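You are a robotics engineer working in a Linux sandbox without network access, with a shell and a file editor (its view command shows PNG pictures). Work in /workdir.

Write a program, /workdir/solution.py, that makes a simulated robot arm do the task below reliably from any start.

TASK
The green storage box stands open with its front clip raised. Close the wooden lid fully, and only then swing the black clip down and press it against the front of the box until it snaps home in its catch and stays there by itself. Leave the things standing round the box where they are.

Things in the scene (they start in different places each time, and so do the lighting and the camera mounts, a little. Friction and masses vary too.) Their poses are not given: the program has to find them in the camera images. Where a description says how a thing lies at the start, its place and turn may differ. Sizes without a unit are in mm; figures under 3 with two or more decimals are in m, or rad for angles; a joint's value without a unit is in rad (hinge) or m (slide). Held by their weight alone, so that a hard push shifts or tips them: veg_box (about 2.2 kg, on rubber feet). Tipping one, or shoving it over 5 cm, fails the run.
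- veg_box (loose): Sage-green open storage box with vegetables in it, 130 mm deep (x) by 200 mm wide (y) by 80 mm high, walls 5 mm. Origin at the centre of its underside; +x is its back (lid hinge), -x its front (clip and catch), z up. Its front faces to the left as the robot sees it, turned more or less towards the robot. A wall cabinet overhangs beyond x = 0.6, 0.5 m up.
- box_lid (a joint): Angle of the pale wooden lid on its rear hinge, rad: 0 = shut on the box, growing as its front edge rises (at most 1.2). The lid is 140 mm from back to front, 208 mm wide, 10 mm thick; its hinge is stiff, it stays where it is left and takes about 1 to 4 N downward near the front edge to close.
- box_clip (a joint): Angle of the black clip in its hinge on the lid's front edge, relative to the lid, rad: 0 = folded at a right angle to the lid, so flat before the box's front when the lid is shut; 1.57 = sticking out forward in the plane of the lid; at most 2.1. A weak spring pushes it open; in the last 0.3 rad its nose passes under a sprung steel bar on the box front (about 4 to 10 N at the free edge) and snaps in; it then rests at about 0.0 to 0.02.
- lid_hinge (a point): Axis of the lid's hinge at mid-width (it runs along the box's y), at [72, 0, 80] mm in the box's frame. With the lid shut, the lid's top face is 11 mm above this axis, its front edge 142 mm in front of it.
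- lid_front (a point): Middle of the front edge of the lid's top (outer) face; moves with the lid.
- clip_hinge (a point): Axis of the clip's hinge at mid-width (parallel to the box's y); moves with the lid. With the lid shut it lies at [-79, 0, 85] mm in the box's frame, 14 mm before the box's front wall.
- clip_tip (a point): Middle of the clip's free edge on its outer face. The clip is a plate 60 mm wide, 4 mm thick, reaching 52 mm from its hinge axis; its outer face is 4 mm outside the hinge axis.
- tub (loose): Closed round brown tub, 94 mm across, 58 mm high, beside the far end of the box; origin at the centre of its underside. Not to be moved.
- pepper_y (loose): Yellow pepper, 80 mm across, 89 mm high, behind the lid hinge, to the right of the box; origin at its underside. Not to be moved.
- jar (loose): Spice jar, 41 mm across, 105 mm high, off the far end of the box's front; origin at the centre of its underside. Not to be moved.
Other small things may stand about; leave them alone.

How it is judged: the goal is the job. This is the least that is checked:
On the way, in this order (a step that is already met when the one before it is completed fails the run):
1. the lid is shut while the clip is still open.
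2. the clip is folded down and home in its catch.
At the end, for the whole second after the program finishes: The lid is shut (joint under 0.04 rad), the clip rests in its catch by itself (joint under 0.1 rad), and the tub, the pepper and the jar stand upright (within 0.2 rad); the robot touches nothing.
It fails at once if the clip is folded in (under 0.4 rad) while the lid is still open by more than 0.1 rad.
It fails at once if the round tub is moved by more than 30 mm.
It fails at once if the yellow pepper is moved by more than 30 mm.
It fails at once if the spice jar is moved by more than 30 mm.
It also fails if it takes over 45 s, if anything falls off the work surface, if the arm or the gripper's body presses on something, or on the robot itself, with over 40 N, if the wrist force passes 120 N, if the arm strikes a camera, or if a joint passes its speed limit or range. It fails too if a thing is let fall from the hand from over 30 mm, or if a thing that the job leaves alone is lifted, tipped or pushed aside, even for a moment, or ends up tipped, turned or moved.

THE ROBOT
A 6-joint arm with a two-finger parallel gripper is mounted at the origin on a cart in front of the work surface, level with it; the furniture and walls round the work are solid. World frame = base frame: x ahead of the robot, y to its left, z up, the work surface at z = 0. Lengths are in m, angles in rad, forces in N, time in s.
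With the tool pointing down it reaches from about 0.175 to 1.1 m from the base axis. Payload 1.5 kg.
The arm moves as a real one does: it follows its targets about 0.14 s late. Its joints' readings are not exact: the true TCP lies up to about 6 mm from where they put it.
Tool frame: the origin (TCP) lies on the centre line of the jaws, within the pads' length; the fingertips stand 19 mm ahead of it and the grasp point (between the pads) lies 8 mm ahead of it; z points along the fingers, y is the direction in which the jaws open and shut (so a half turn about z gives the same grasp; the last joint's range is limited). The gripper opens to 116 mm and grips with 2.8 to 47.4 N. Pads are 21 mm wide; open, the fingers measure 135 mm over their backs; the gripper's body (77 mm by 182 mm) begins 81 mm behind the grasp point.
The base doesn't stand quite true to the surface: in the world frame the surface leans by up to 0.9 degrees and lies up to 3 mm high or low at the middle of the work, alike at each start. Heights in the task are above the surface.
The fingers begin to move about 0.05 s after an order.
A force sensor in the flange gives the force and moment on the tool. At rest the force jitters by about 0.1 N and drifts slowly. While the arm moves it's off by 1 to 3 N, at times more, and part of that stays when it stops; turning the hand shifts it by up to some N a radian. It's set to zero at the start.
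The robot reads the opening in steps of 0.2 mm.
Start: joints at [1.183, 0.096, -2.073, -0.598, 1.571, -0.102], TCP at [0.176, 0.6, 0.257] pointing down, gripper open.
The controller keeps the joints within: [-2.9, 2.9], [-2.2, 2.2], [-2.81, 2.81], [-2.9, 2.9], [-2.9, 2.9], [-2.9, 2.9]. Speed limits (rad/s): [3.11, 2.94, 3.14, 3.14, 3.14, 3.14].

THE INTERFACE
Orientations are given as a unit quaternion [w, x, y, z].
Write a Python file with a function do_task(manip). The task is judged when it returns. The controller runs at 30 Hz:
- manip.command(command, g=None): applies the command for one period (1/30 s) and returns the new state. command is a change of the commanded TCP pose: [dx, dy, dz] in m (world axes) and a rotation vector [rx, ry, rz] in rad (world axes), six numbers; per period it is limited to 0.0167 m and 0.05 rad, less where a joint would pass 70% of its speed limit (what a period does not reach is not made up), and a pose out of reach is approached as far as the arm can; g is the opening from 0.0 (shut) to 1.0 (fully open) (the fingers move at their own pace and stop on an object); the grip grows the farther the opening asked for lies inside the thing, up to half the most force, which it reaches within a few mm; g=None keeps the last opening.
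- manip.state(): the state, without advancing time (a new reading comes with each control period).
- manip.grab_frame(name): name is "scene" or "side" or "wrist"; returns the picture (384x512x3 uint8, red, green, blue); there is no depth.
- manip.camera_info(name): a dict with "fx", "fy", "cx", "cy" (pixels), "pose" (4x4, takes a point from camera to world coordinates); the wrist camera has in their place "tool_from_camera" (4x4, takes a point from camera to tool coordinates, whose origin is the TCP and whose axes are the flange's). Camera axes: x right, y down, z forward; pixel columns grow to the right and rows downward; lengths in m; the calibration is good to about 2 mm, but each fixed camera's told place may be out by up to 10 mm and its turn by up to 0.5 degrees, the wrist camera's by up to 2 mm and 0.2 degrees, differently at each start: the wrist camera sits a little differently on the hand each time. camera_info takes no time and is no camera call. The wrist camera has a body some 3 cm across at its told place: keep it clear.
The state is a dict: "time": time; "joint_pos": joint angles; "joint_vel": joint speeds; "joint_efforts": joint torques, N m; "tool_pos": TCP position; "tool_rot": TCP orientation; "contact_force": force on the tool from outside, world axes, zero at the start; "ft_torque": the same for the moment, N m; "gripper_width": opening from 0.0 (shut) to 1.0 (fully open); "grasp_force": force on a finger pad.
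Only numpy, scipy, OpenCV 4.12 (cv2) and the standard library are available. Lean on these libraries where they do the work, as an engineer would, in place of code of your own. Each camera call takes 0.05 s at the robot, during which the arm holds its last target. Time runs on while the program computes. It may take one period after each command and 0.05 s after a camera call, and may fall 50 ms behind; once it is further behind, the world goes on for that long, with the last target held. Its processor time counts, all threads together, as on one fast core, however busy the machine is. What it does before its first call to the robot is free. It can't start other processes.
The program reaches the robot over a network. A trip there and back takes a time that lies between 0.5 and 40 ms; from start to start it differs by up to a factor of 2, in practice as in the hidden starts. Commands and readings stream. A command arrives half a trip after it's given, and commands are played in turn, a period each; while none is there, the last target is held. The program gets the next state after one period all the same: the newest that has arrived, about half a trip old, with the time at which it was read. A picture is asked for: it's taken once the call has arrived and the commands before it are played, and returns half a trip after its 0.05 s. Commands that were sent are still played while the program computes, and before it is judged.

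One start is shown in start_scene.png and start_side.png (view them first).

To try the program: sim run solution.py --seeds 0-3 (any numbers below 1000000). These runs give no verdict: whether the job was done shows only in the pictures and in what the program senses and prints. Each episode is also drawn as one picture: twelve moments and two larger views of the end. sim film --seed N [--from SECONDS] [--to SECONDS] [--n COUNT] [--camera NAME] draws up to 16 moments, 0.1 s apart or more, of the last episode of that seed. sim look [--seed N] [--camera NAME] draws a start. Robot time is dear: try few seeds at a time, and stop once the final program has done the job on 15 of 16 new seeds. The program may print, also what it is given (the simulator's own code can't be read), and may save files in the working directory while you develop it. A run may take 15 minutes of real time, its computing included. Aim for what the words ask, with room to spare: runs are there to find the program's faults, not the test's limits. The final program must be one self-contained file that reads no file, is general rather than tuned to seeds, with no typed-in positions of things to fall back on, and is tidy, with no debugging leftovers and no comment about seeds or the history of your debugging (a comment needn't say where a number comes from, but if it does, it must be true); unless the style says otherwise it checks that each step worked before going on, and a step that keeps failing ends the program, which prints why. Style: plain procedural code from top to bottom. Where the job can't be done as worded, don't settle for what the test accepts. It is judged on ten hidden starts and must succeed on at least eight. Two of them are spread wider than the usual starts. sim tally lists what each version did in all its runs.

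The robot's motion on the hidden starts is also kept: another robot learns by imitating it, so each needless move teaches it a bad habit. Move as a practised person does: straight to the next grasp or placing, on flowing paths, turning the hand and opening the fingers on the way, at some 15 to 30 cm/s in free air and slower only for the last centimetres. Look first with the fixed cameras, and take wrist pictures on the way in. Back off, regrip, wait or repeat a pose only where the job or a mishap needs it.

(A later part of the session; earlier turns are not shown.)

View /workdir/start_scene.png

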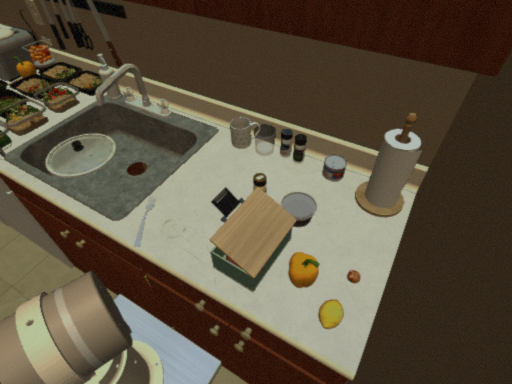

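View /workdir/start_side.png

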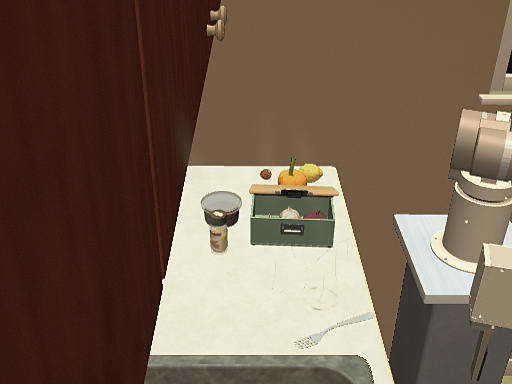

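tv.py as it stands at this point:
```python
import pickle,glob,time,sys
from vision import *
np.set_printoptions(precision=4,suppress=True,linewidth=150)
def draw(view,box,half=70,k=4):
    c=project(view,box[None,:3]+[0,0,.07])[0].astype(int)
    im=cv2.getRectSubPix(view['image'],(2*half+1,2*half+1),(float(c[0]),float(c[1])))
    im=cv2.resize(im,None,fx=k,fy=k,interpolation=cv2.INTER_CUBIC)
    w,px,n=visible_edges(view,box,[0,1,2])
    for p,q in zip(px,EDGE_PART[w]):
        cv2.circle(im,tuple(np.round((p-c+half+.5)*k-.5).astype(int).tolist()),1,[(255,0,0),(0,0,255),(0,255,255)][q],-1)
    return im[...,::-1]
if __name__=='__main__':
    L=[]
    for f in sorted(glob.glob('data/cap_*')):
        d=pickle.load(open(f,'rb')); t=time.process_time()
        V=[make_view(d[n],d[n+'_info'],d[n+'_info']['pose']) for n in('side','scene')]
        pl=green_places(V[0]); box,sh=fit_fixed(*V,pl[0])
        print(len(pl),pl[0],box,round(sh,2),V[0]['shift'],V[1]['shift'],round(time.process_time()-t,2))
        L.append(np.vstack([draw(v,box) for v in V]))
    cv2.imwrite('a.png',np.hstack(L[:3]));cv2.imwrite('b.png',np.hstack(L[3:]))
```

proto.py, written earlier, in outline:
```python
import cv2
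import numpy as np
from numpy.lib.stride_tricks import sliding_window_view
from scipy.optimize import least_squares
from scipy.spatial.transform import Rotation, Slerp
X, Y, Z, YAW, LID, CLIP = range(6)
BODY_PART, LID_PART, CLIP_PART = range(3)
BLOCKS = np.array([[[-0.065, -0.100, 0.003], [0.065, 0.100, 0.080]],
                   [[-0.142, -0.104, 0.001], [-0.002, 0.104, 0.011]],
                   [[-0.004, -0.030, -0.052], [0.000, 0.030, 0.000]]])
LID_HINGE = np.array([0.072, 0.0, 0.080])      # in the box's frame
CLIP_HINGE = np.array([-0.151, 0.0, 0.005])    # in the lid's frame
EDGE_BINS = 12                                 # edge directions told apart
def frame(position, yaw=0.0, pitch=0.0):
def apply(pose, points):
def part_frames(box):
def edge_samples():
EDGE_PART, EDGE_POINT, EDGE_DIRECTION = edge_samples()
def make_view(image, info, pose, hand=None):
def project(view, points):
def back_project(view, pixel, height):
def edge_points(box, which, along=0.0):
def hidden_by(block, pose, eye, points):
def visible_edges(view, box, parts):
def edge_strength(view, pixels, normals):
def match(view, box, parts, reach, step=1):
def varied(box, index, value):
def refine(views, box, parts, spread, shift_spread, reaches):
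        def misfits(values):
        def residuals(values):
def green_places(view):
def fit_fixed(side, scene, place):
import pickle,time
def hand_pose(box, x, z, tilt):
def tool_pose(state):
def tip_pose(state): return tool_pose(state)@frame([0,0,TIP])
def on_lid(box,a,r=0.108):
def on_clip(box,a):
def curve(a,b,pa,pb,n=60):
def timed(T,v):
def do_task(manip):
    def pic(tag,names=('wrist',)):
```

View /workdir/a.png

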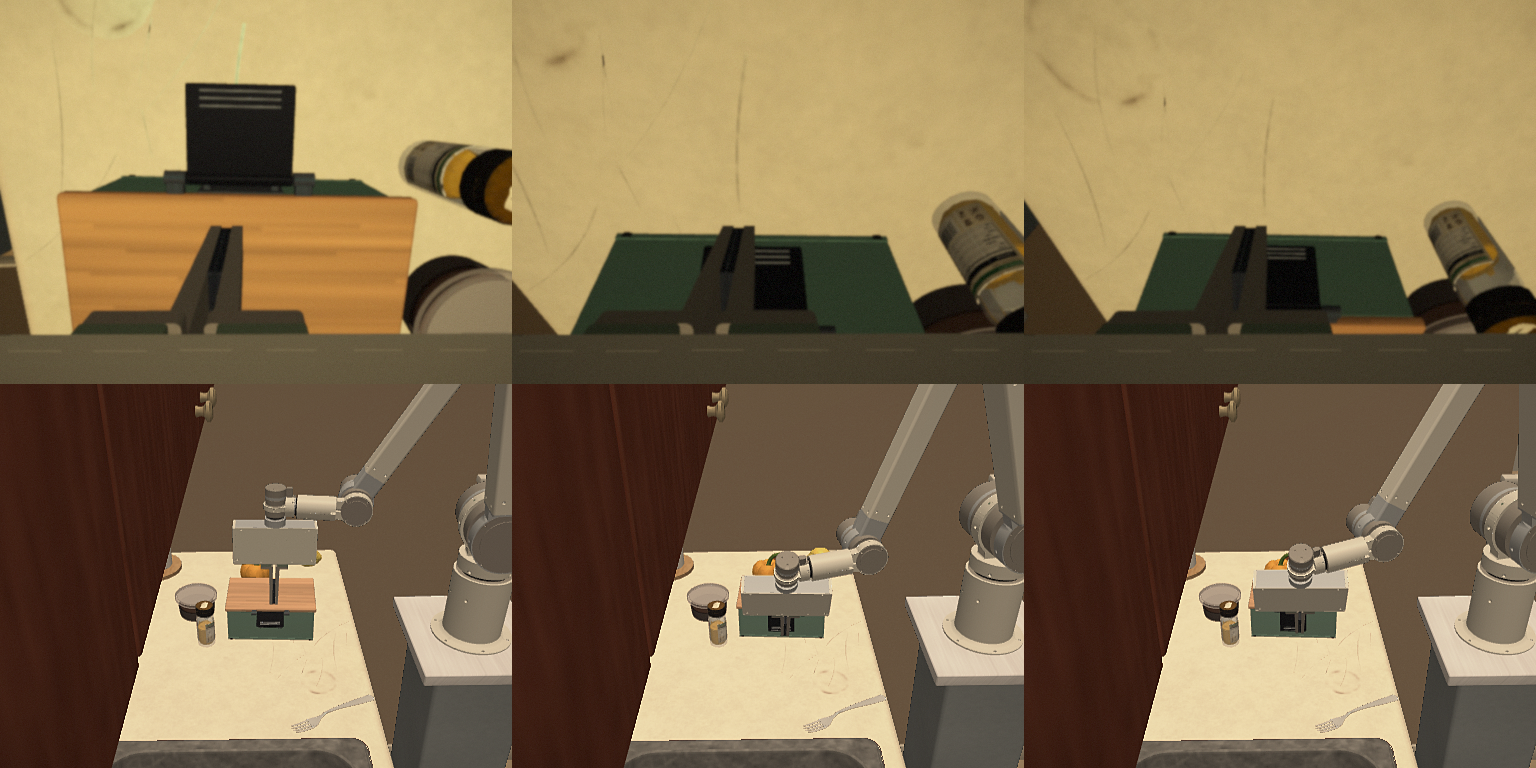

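```bash
cd /workdir; cat >> vision.py <<'E'


# The shut fingers and the gripper's body, in the tool's frame.
HAND_BLOCKS = np.array([[[-0.013, -0.012, -0.075], [0.013, 0.012, 0.021]],
                        [[-0.020, -0.045, -0.075], [0.020, 0.045, -0.050]],
                        [[-0.040, -0.092, -0.150], [0.040, 0.092, -0.072]]])


def fit_wrist(view, box, parts):
    """Correct the box's place with a close wrist view."""
    _, shift = match(view, box, parts, 39, 3)
    point = apply(part_frames(box)[LID_PART], CLIP_HINGE)
    box = box.copy()
    box[:3] += back_project(view, project(view, point[None])[0] + shift, point[2]) - point
    return refine([view], box, parts, np.array([0.02, 0.02, 0.003, 0.05, 0.01, 0.3]), 0.1, (8, 4, 2))
E
cat > tw.py <<'E'
from tv import *
from proto import tool_pose,tip_pose
d=pickle.load(open(sorted(glob.glob('data/p_*'))[-1],'rb'))
def full(view,box):
    im=cv2.resize(view['image'],None,fx=1.5,fy=1.5)
    w,px,n=visible_edges(view,box,[0,1,2])
    for p,q in zip(px,EDGE_PART[w]): cv2.circle(im,tuple(np.round((p+.5)*1.5-.5).astype(int).tolist()),1,[(255,0,0),(0,0,255),(0,255,255)][q],-1)
    return im[...,::-1]
L=[];box=d['box']; B0=np.linalg.inv(part_frames(d['box0'])[0])
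for p in d['pics']:
    if p['name']!='wrist': continue
    T=tool_pose(p['s1']); i=d['infos']['wrist']; t=time.process_time()
    v=make_view(p['image'],i,T@i['tool_from_camera'],T)
    if p['tag']!='lid': box=varied(box,CLIP,0.0)
    box,sh=fit_wrist(v,box,[0,1,2]); print(p['tag'],box,sh,apply(B0,box[:3]),'tip',apply(np.linalg.inv(part_frames(box)[0]),tip_pose(p['s1'])[:3,3]),time.process_time()-t); L.append(full(v,box))
for p in d['pics']:
    if p['name']!='side': continue
    i=d['infos']['side']; v=make_view(p['image'],i,i['pose'])
    b=varied(box,LID,0.25); b[:3]=back_project(v,project(v,b[None,:3])[0]+match(v,b,[0],12)[1],0.0)
    b,sh=refine([v],b,[0],np.array([0.05, 0.05, 0.0001, 0.3, 0.01, 0.01]),0.01,(3,2)); print(p['tag'],b,sh)
cv2.imwrite('a.png',np.vstack([np.hstack(L[:2]),np.hstack([L[2],L[2]*0])]))
E
python3 tw.py
```

View /workdir/a.png

```text
lid [ 0.4814 -0.0462  0.0016 -1.615  -0.0127  1.558 ] 0.8650793650793651 [0.0095 0.0097 0.0006] tip [-0.0456 -0.0086  0.0921] 0.024256469000000003
Traceback (most recent call last):
  File "/workdir/tw.py", line 15, in <module>
    box,sh=fit_wrist(v,box,[0,1,2]); print(p['tag'],box,sh,apply(B0,box[:3]),'tip',apply(np.linalg.inv(part_frames(box)[0]),tip_pose(p['s1'])[:3,3]),time.process_time()-t); L.append(full(v,box))
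           ~~~~~~~~~^^^^^^^^^^^^^^^
  File "/workdir/vision.py", line 227, in fit_wrist
    return refine([view], box, parts, np.array([0.02, 0.02, 0.003, 0.05, 0.01, 0.3]), 0.1, (8, 4, 2))
  File "/workdir/vision.py", line 154, in refine
    strength = edge_strength(view, pixels[:, None] + offsets[:, None] * normals[:, None], normals)
  File "/workdir/vision.py", line 123, in edge_strength
    tensor = cv2.remap(view["tensor"], pixels.astype(np.float32), None, cv2.INTER_LINEAR)
cv2.error: OpenCV(4.12.0) /io/opencv/modules/imgproc/src/imgwarp.cpp:1703: error: (-215:Assertion failed) !_map1.empty() in function 'remap'
```

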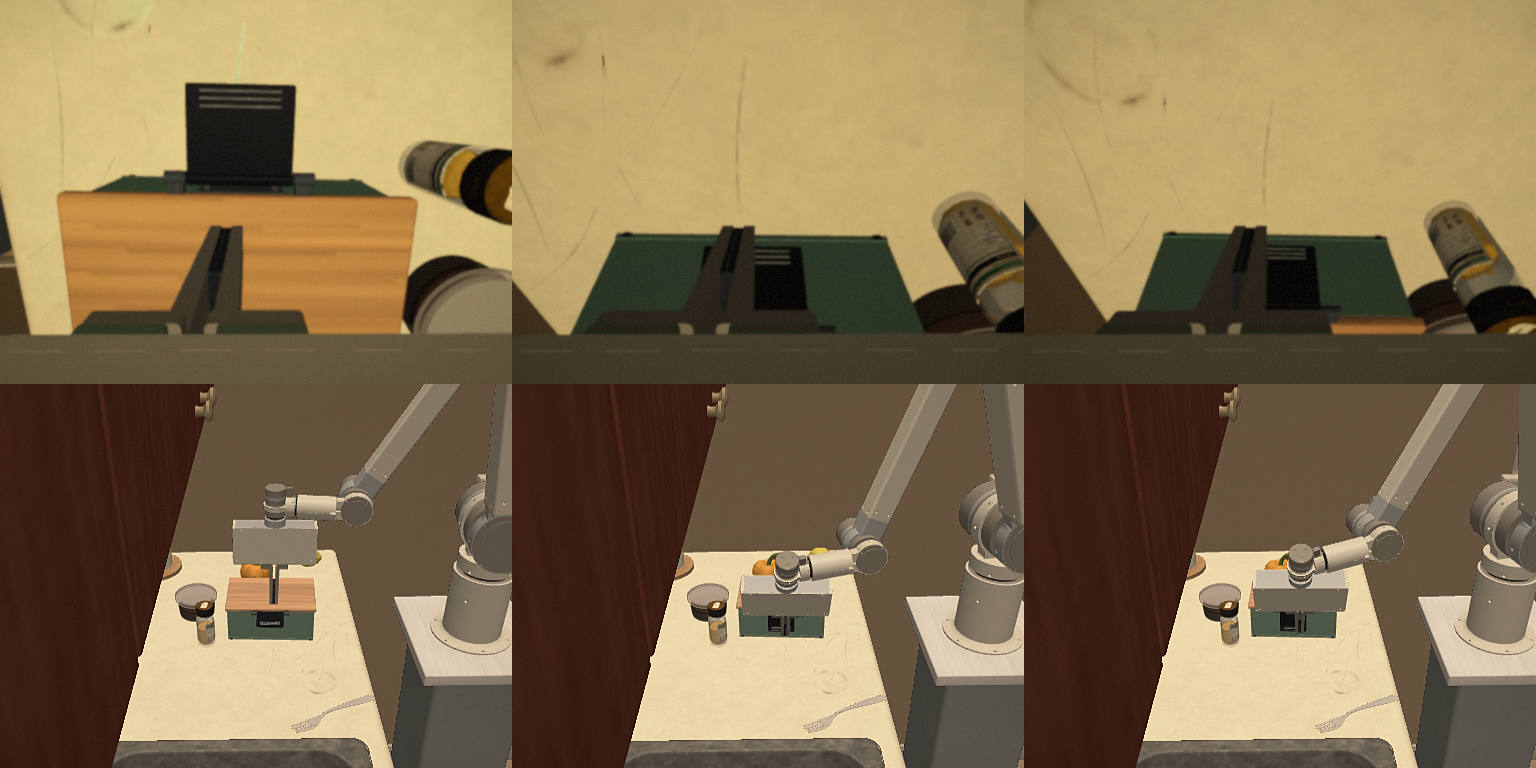

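```bash
cd /workdir; rm a.png; python3 - <<'E'
s=open('vision.py').read()
s=s.replace("""[[-0.020, -0.045, -0.075], [0.020, 0.045, -0.050]],
                        [[-0.040, -0.092, -0.150], [0.040, 0.092, -0.072]]])""","""[[-0.060, -0.092, -0.100], [0.012, 0.092, -0.070]]])""")
open('vision.py','w').write(s)
E
python3 tw.py
```

View /workdir/a.png

```text
lid [ 0.481  -0.0461  0.0017 -1.6181 -0.0154  1.5677] 0.8857142857142857 [0.0094 0.0094 0.0007] tip [-0.0456 -0.0083  0.092 ] 0.021383946000000043
clip [ 0.4822 -0.056  -0.0005 -1.628  -0.0087 -0.016 ] 0.9583333333333334 [ 0.0193  0.0108 -0.0015] tip [-0.1024 -0.0101  0.0421] 0.015513408000000006
end [ 0.4833 -0.0558 -0.0002 -1.6255 -0.0031  0.0274] 0.8870967741935484 [ 0.019   0.0119 -0.0012] tip [-0.1394 -0.0174  0.0778] 0.018185680999999954
start [ 0.475  -0.0195 -0.     -1.5803  0.25    0.0274] 0.918918918918919
lid [ 0.4734 -0.021   0.     -1.6043  0.25    0.0274] 0.6933333333333334
clip [ 0.4755 -0.0288 -0.     -1.6102  0.25    0.0274] 0.5333333333333333
end [ 0.4755 -0.0276 -0.     -1.6185  0.25    0.0274] 0.64
```

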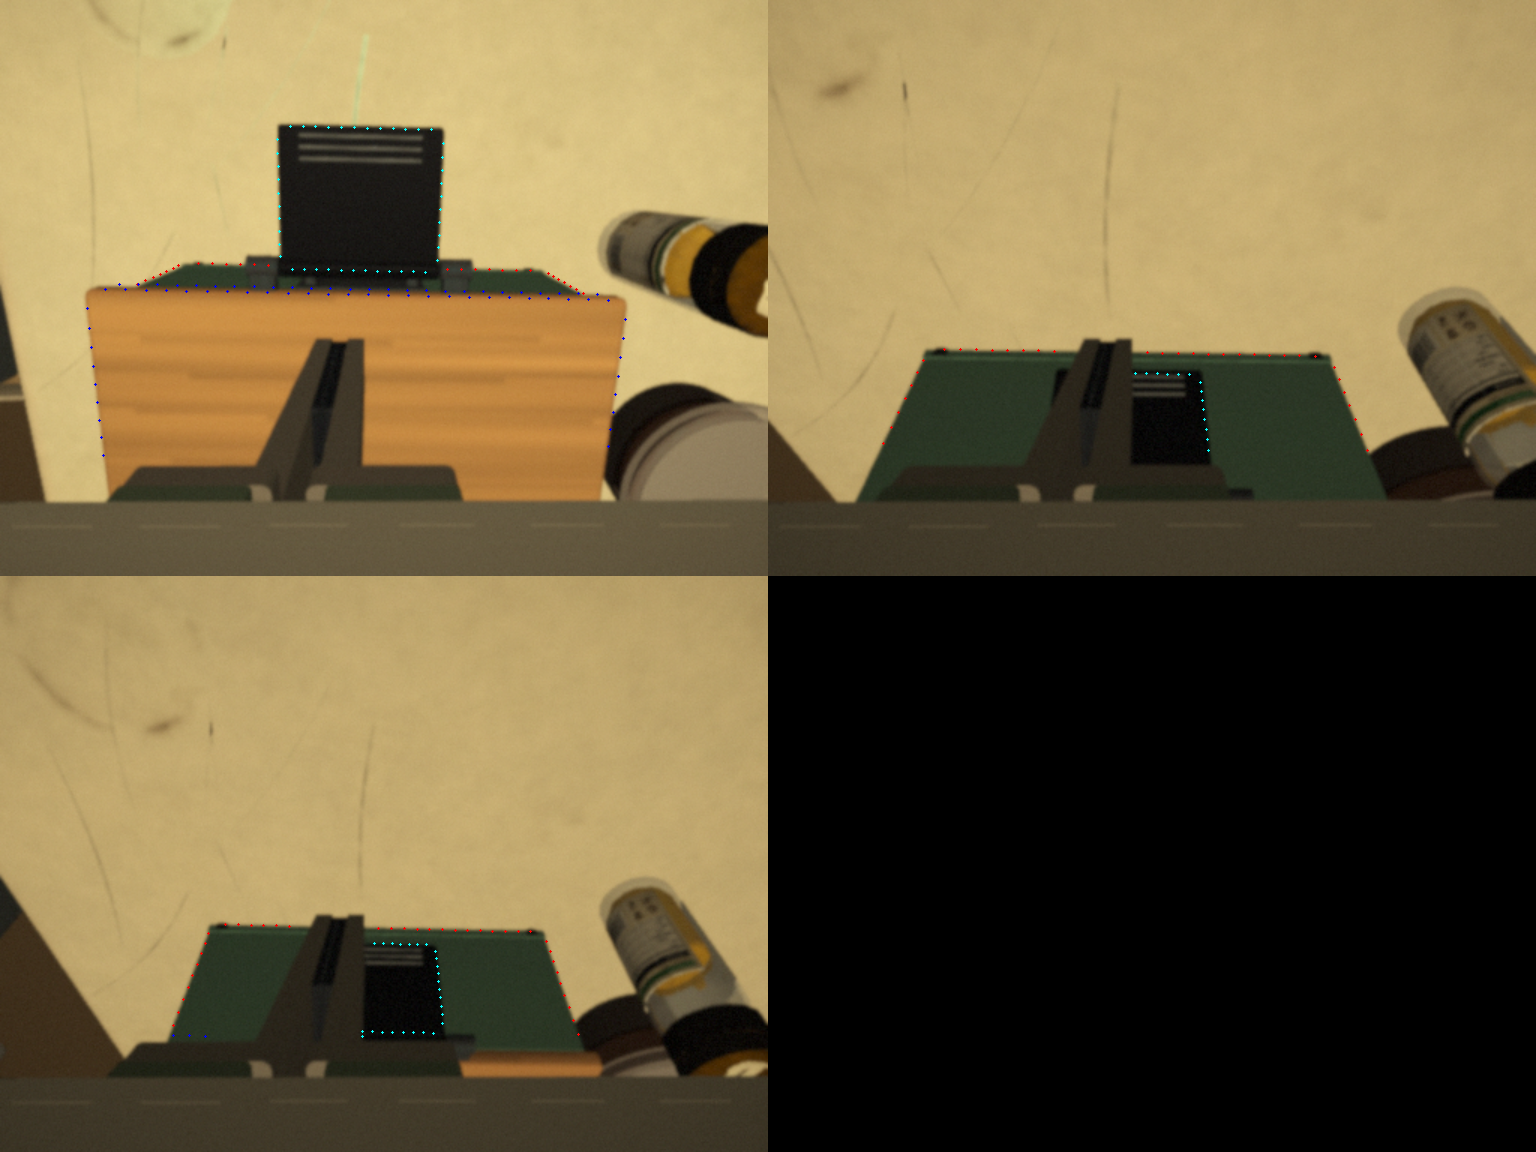

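```bash
cd /workdir; cat > t3.py <<'E'
from tv import *
from proto import tool_pose,tip_pose
d=pickle.load(open(sorted(glob.glob('data/p_*'))[-1],'rb'))
P={(p['tag'],p['name']):p['image'] for p in d['pics']}
up=lambda a:cv2.resize(a,None,fx=5,fy=5,interpolation=cv2.INTER_NEAREST)
r1=np.hstack([up(P[t,'side'][190:270,215:325]) for t in('start','lid','end')])
r2=np.hstack([up(P['start','scene'][195:275,190:300]),up(P['end','scene'][195:275,190:300]),up(cv2.absdiff(P['start','scene'],P['end','scene'])[195:275,190:300])])
cv2.imwrite('a.png',np.vstack([r1,r2])[...,::-1])
for t in('start','lid','clip','end'): print(t,P[t,'side'][248:260,238:256].mean(axis=(1,2)).round())
log=d['log']
for base,idx in((128,[133,136,139]),(222,[230,234,240,246,252,256,259])):
  f0=np.mean([log[i][2]['contact_force'] for i in range(base-4,base)],0); m0=np.mean([log[i][2]['ft_torque'] for i in range(base-4,base)],0)
  for i in idx:
    s=log[i][2]; R=tool_pose(s)[:3,:3]; f=R.T@(s['contact_force']-f0); m=R.T@(s['ft_torque']-m0)
    print(i,f,m,np.cross(f,m)/(f@f), 'tilt',R[:,2], log[i][1][:3,2])
for i in range(205,232,2): print(i,log[i][2]['joint_pos'],log[i][2]['joint_efforts'])
E
python3 t3.py
```

View /workdir/a.png

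```text
start [ 80.  79.  79.  79.  80.  85.  85. 163. 222. 212. 211. 211.]
lid [ 76.  77.  76.  76.  77.  82.  80. 156. 216. 206. 204. 205.]
clip [ 77.  77.  84.  85. 107. 218. 212. 208. 207. 207. 207. 207.]
end [ 77.  77.  84.  84. 106. 218. 212. 208. 207. 207. 207. 208.]
133 [  2.3443 -21.8988 -35.1868] [4.9486 0.4065 0.0431] [ 0.0078 -0.1011  0.0634] tilt [ 0.0022  0.0009 -1.    ] [-0. -0. -1.]
136 [  1.4886 -22.6171 -40.9454] [5.2106 0.2417 0.0678] [ 0.0038 -0.0975  0.054 ] tilt [ 0.0063 -0.0003 -1.    ] [-0. -0. -1.]
139 [  1.5655 -24.1548 -43.776 ] [5.5743 0.2518 0.103 ] [ 0.0034 -0.0976  0.054 ] tilt [ 0.0076 -0.0006 -1.    ] [-0. -0. -1.]
230 [ 7.4639 -3.2264 -7.3453] [0.7294 1.5306 0.0635] [ 0.0919 -0.0486  0.1147] tilt [-0.0055 -0.4306 -0.9025] [-0.0107 -0.4348 -0.9004]
234 [ 6.4571 -2.3707 -9.0673] [0.5419 1.3336 0.0417] [ 0.0926 -0.04    0.0764] tilt [-0.0033 -0.4299 -0.9029] [-0.0107 -0.4348 -0.9004]
240 [  6.0781  -2.237  -10.621 ] [0.4501 1.3465 0.0521] [ 0.0917 -0.0329  0.0594] tilt [-0.0016 -0.4291 -0.9033] [-0.0107 -0.4348 -0.9004]
246 [  6.5554  -1.6695 -12.3181] [0.3855 1.3205 0.0532] [ 0.0819 -0.0258  0.0471] tilt [ 0.0002 -0.4283 -0.9036] [-0.0107 -0.4348 -0.9004]
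252 [  6.4301  -0.8343 -13.4867] [0.2726 1.2881 0.0413] [ 0.0774 -0.0176  0.038 ] tilt [ 0.0014 -0.4277 -0.9039] [-0.0107 -0.4348 -0.9004]
256 [ 1.9256  2.2425 -3.8116] [-0.5053  0.4757 -0.0163] [0.0764 0.0841 0.0881] tilt [-0.0001 -0.4306 -0.9025] [-0.0107 -0.4348 -0.9004]
259 [ 1.2642  3.0439 -2.827 ] [-0.6549  0.3695 -0.018 ] [0.0525 0.0994 0.1305] tilt [-0.0011 -0.4314 -0.9021] [-0.0107 -0.4348 -0.9004]
205 [ 0.2116  0.2973 -2.437  -1.058   1.1561 -1.3121] [ 9.4184 -6.0383 15.8445 -3.9591 -0.9658  0.4844]
207 [ 0.2122  0.3003 -2.4367 -1.0591  1.1519 -1.311 ] [ 9.4104 -6.1109 15.7919 -3.9434 -0.9768  0.4869]
209 [ 0.2127  0.3032 -2.4364 -1.0601  1.1477 -1.31  ] [ 9.3968 -6.1715 15.7589 -3.9442 -0.9773  0.4901]
211 [ 0.2131  0.306  -2.4362 -1.0612  1.1435 -1.309 ] [ 9.326  -6.2913 15.7039 -3.9512 -0.983   0.4913]
213 [ 0.2134  0.3088 -2.436  -1.0624  1.1399 -1.3085] [ 8.2386 -7.4656 15.3947 -3.9925 -0.9828  0.4806]
215 [ 0.2134  0.311  -2.436  -1.0643  1.1376 -1.3085] [ 3.9549 -7.9577 14.5904 -4.0272 -0.9878  0.2969]
217 [ 0.2134  0.3127 -2.436  -1.0667  1.1365 -1.3085] [-1.4002 -7.5523 13.3667 -4.0698 -1.033  -0.2047]
219 [ 0.2134  0.3141 -2.436  -1.0692  1.1359 -1.3095] [-7.7128 -7.1341 11.8602 -4.0978 -1.0534 -0.4857]
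221 [ 0.2133  0.3153 -2.4361 -1.072   1.1356 -1.3118] [-12.7641  -6.9028  10.0704  -4.1179  -1.099   -0.4913]
223 [ 0.2118  0.3165 -2.4361 -1.0747  1.1354 -1.3141] [-12.0391  -6.9449   7.9681  -4.1559  -1.1578  -0.51  ]
225 [ 0.2093  0.3176 -2.436  -1.0774  1.1352 -1.3164] [-10.9971  -7.1284   5.5966  -4.1523  -1.1594  -0.5083]
227 [ 0.2064  0.3188 -2.436  -1.0801  1.1349 -1.3186] [-10.3437  -7.259    2.9322  -4.151   -1.1653  -0.4991]
229 [ 0.2038  0.3198 -2.4362 -1.0825  1.136  -1.3206] [-12.9055  -7.1357   1.0622  -4.3065  -1.5322  -0.5669]
231 [ 0.2019  0.3206 -2.437  -1.0864  1.1365 -1.3226] [-14.6902  -5.72     1.3672  -3.5915  -1.7209  -0.5428]
```

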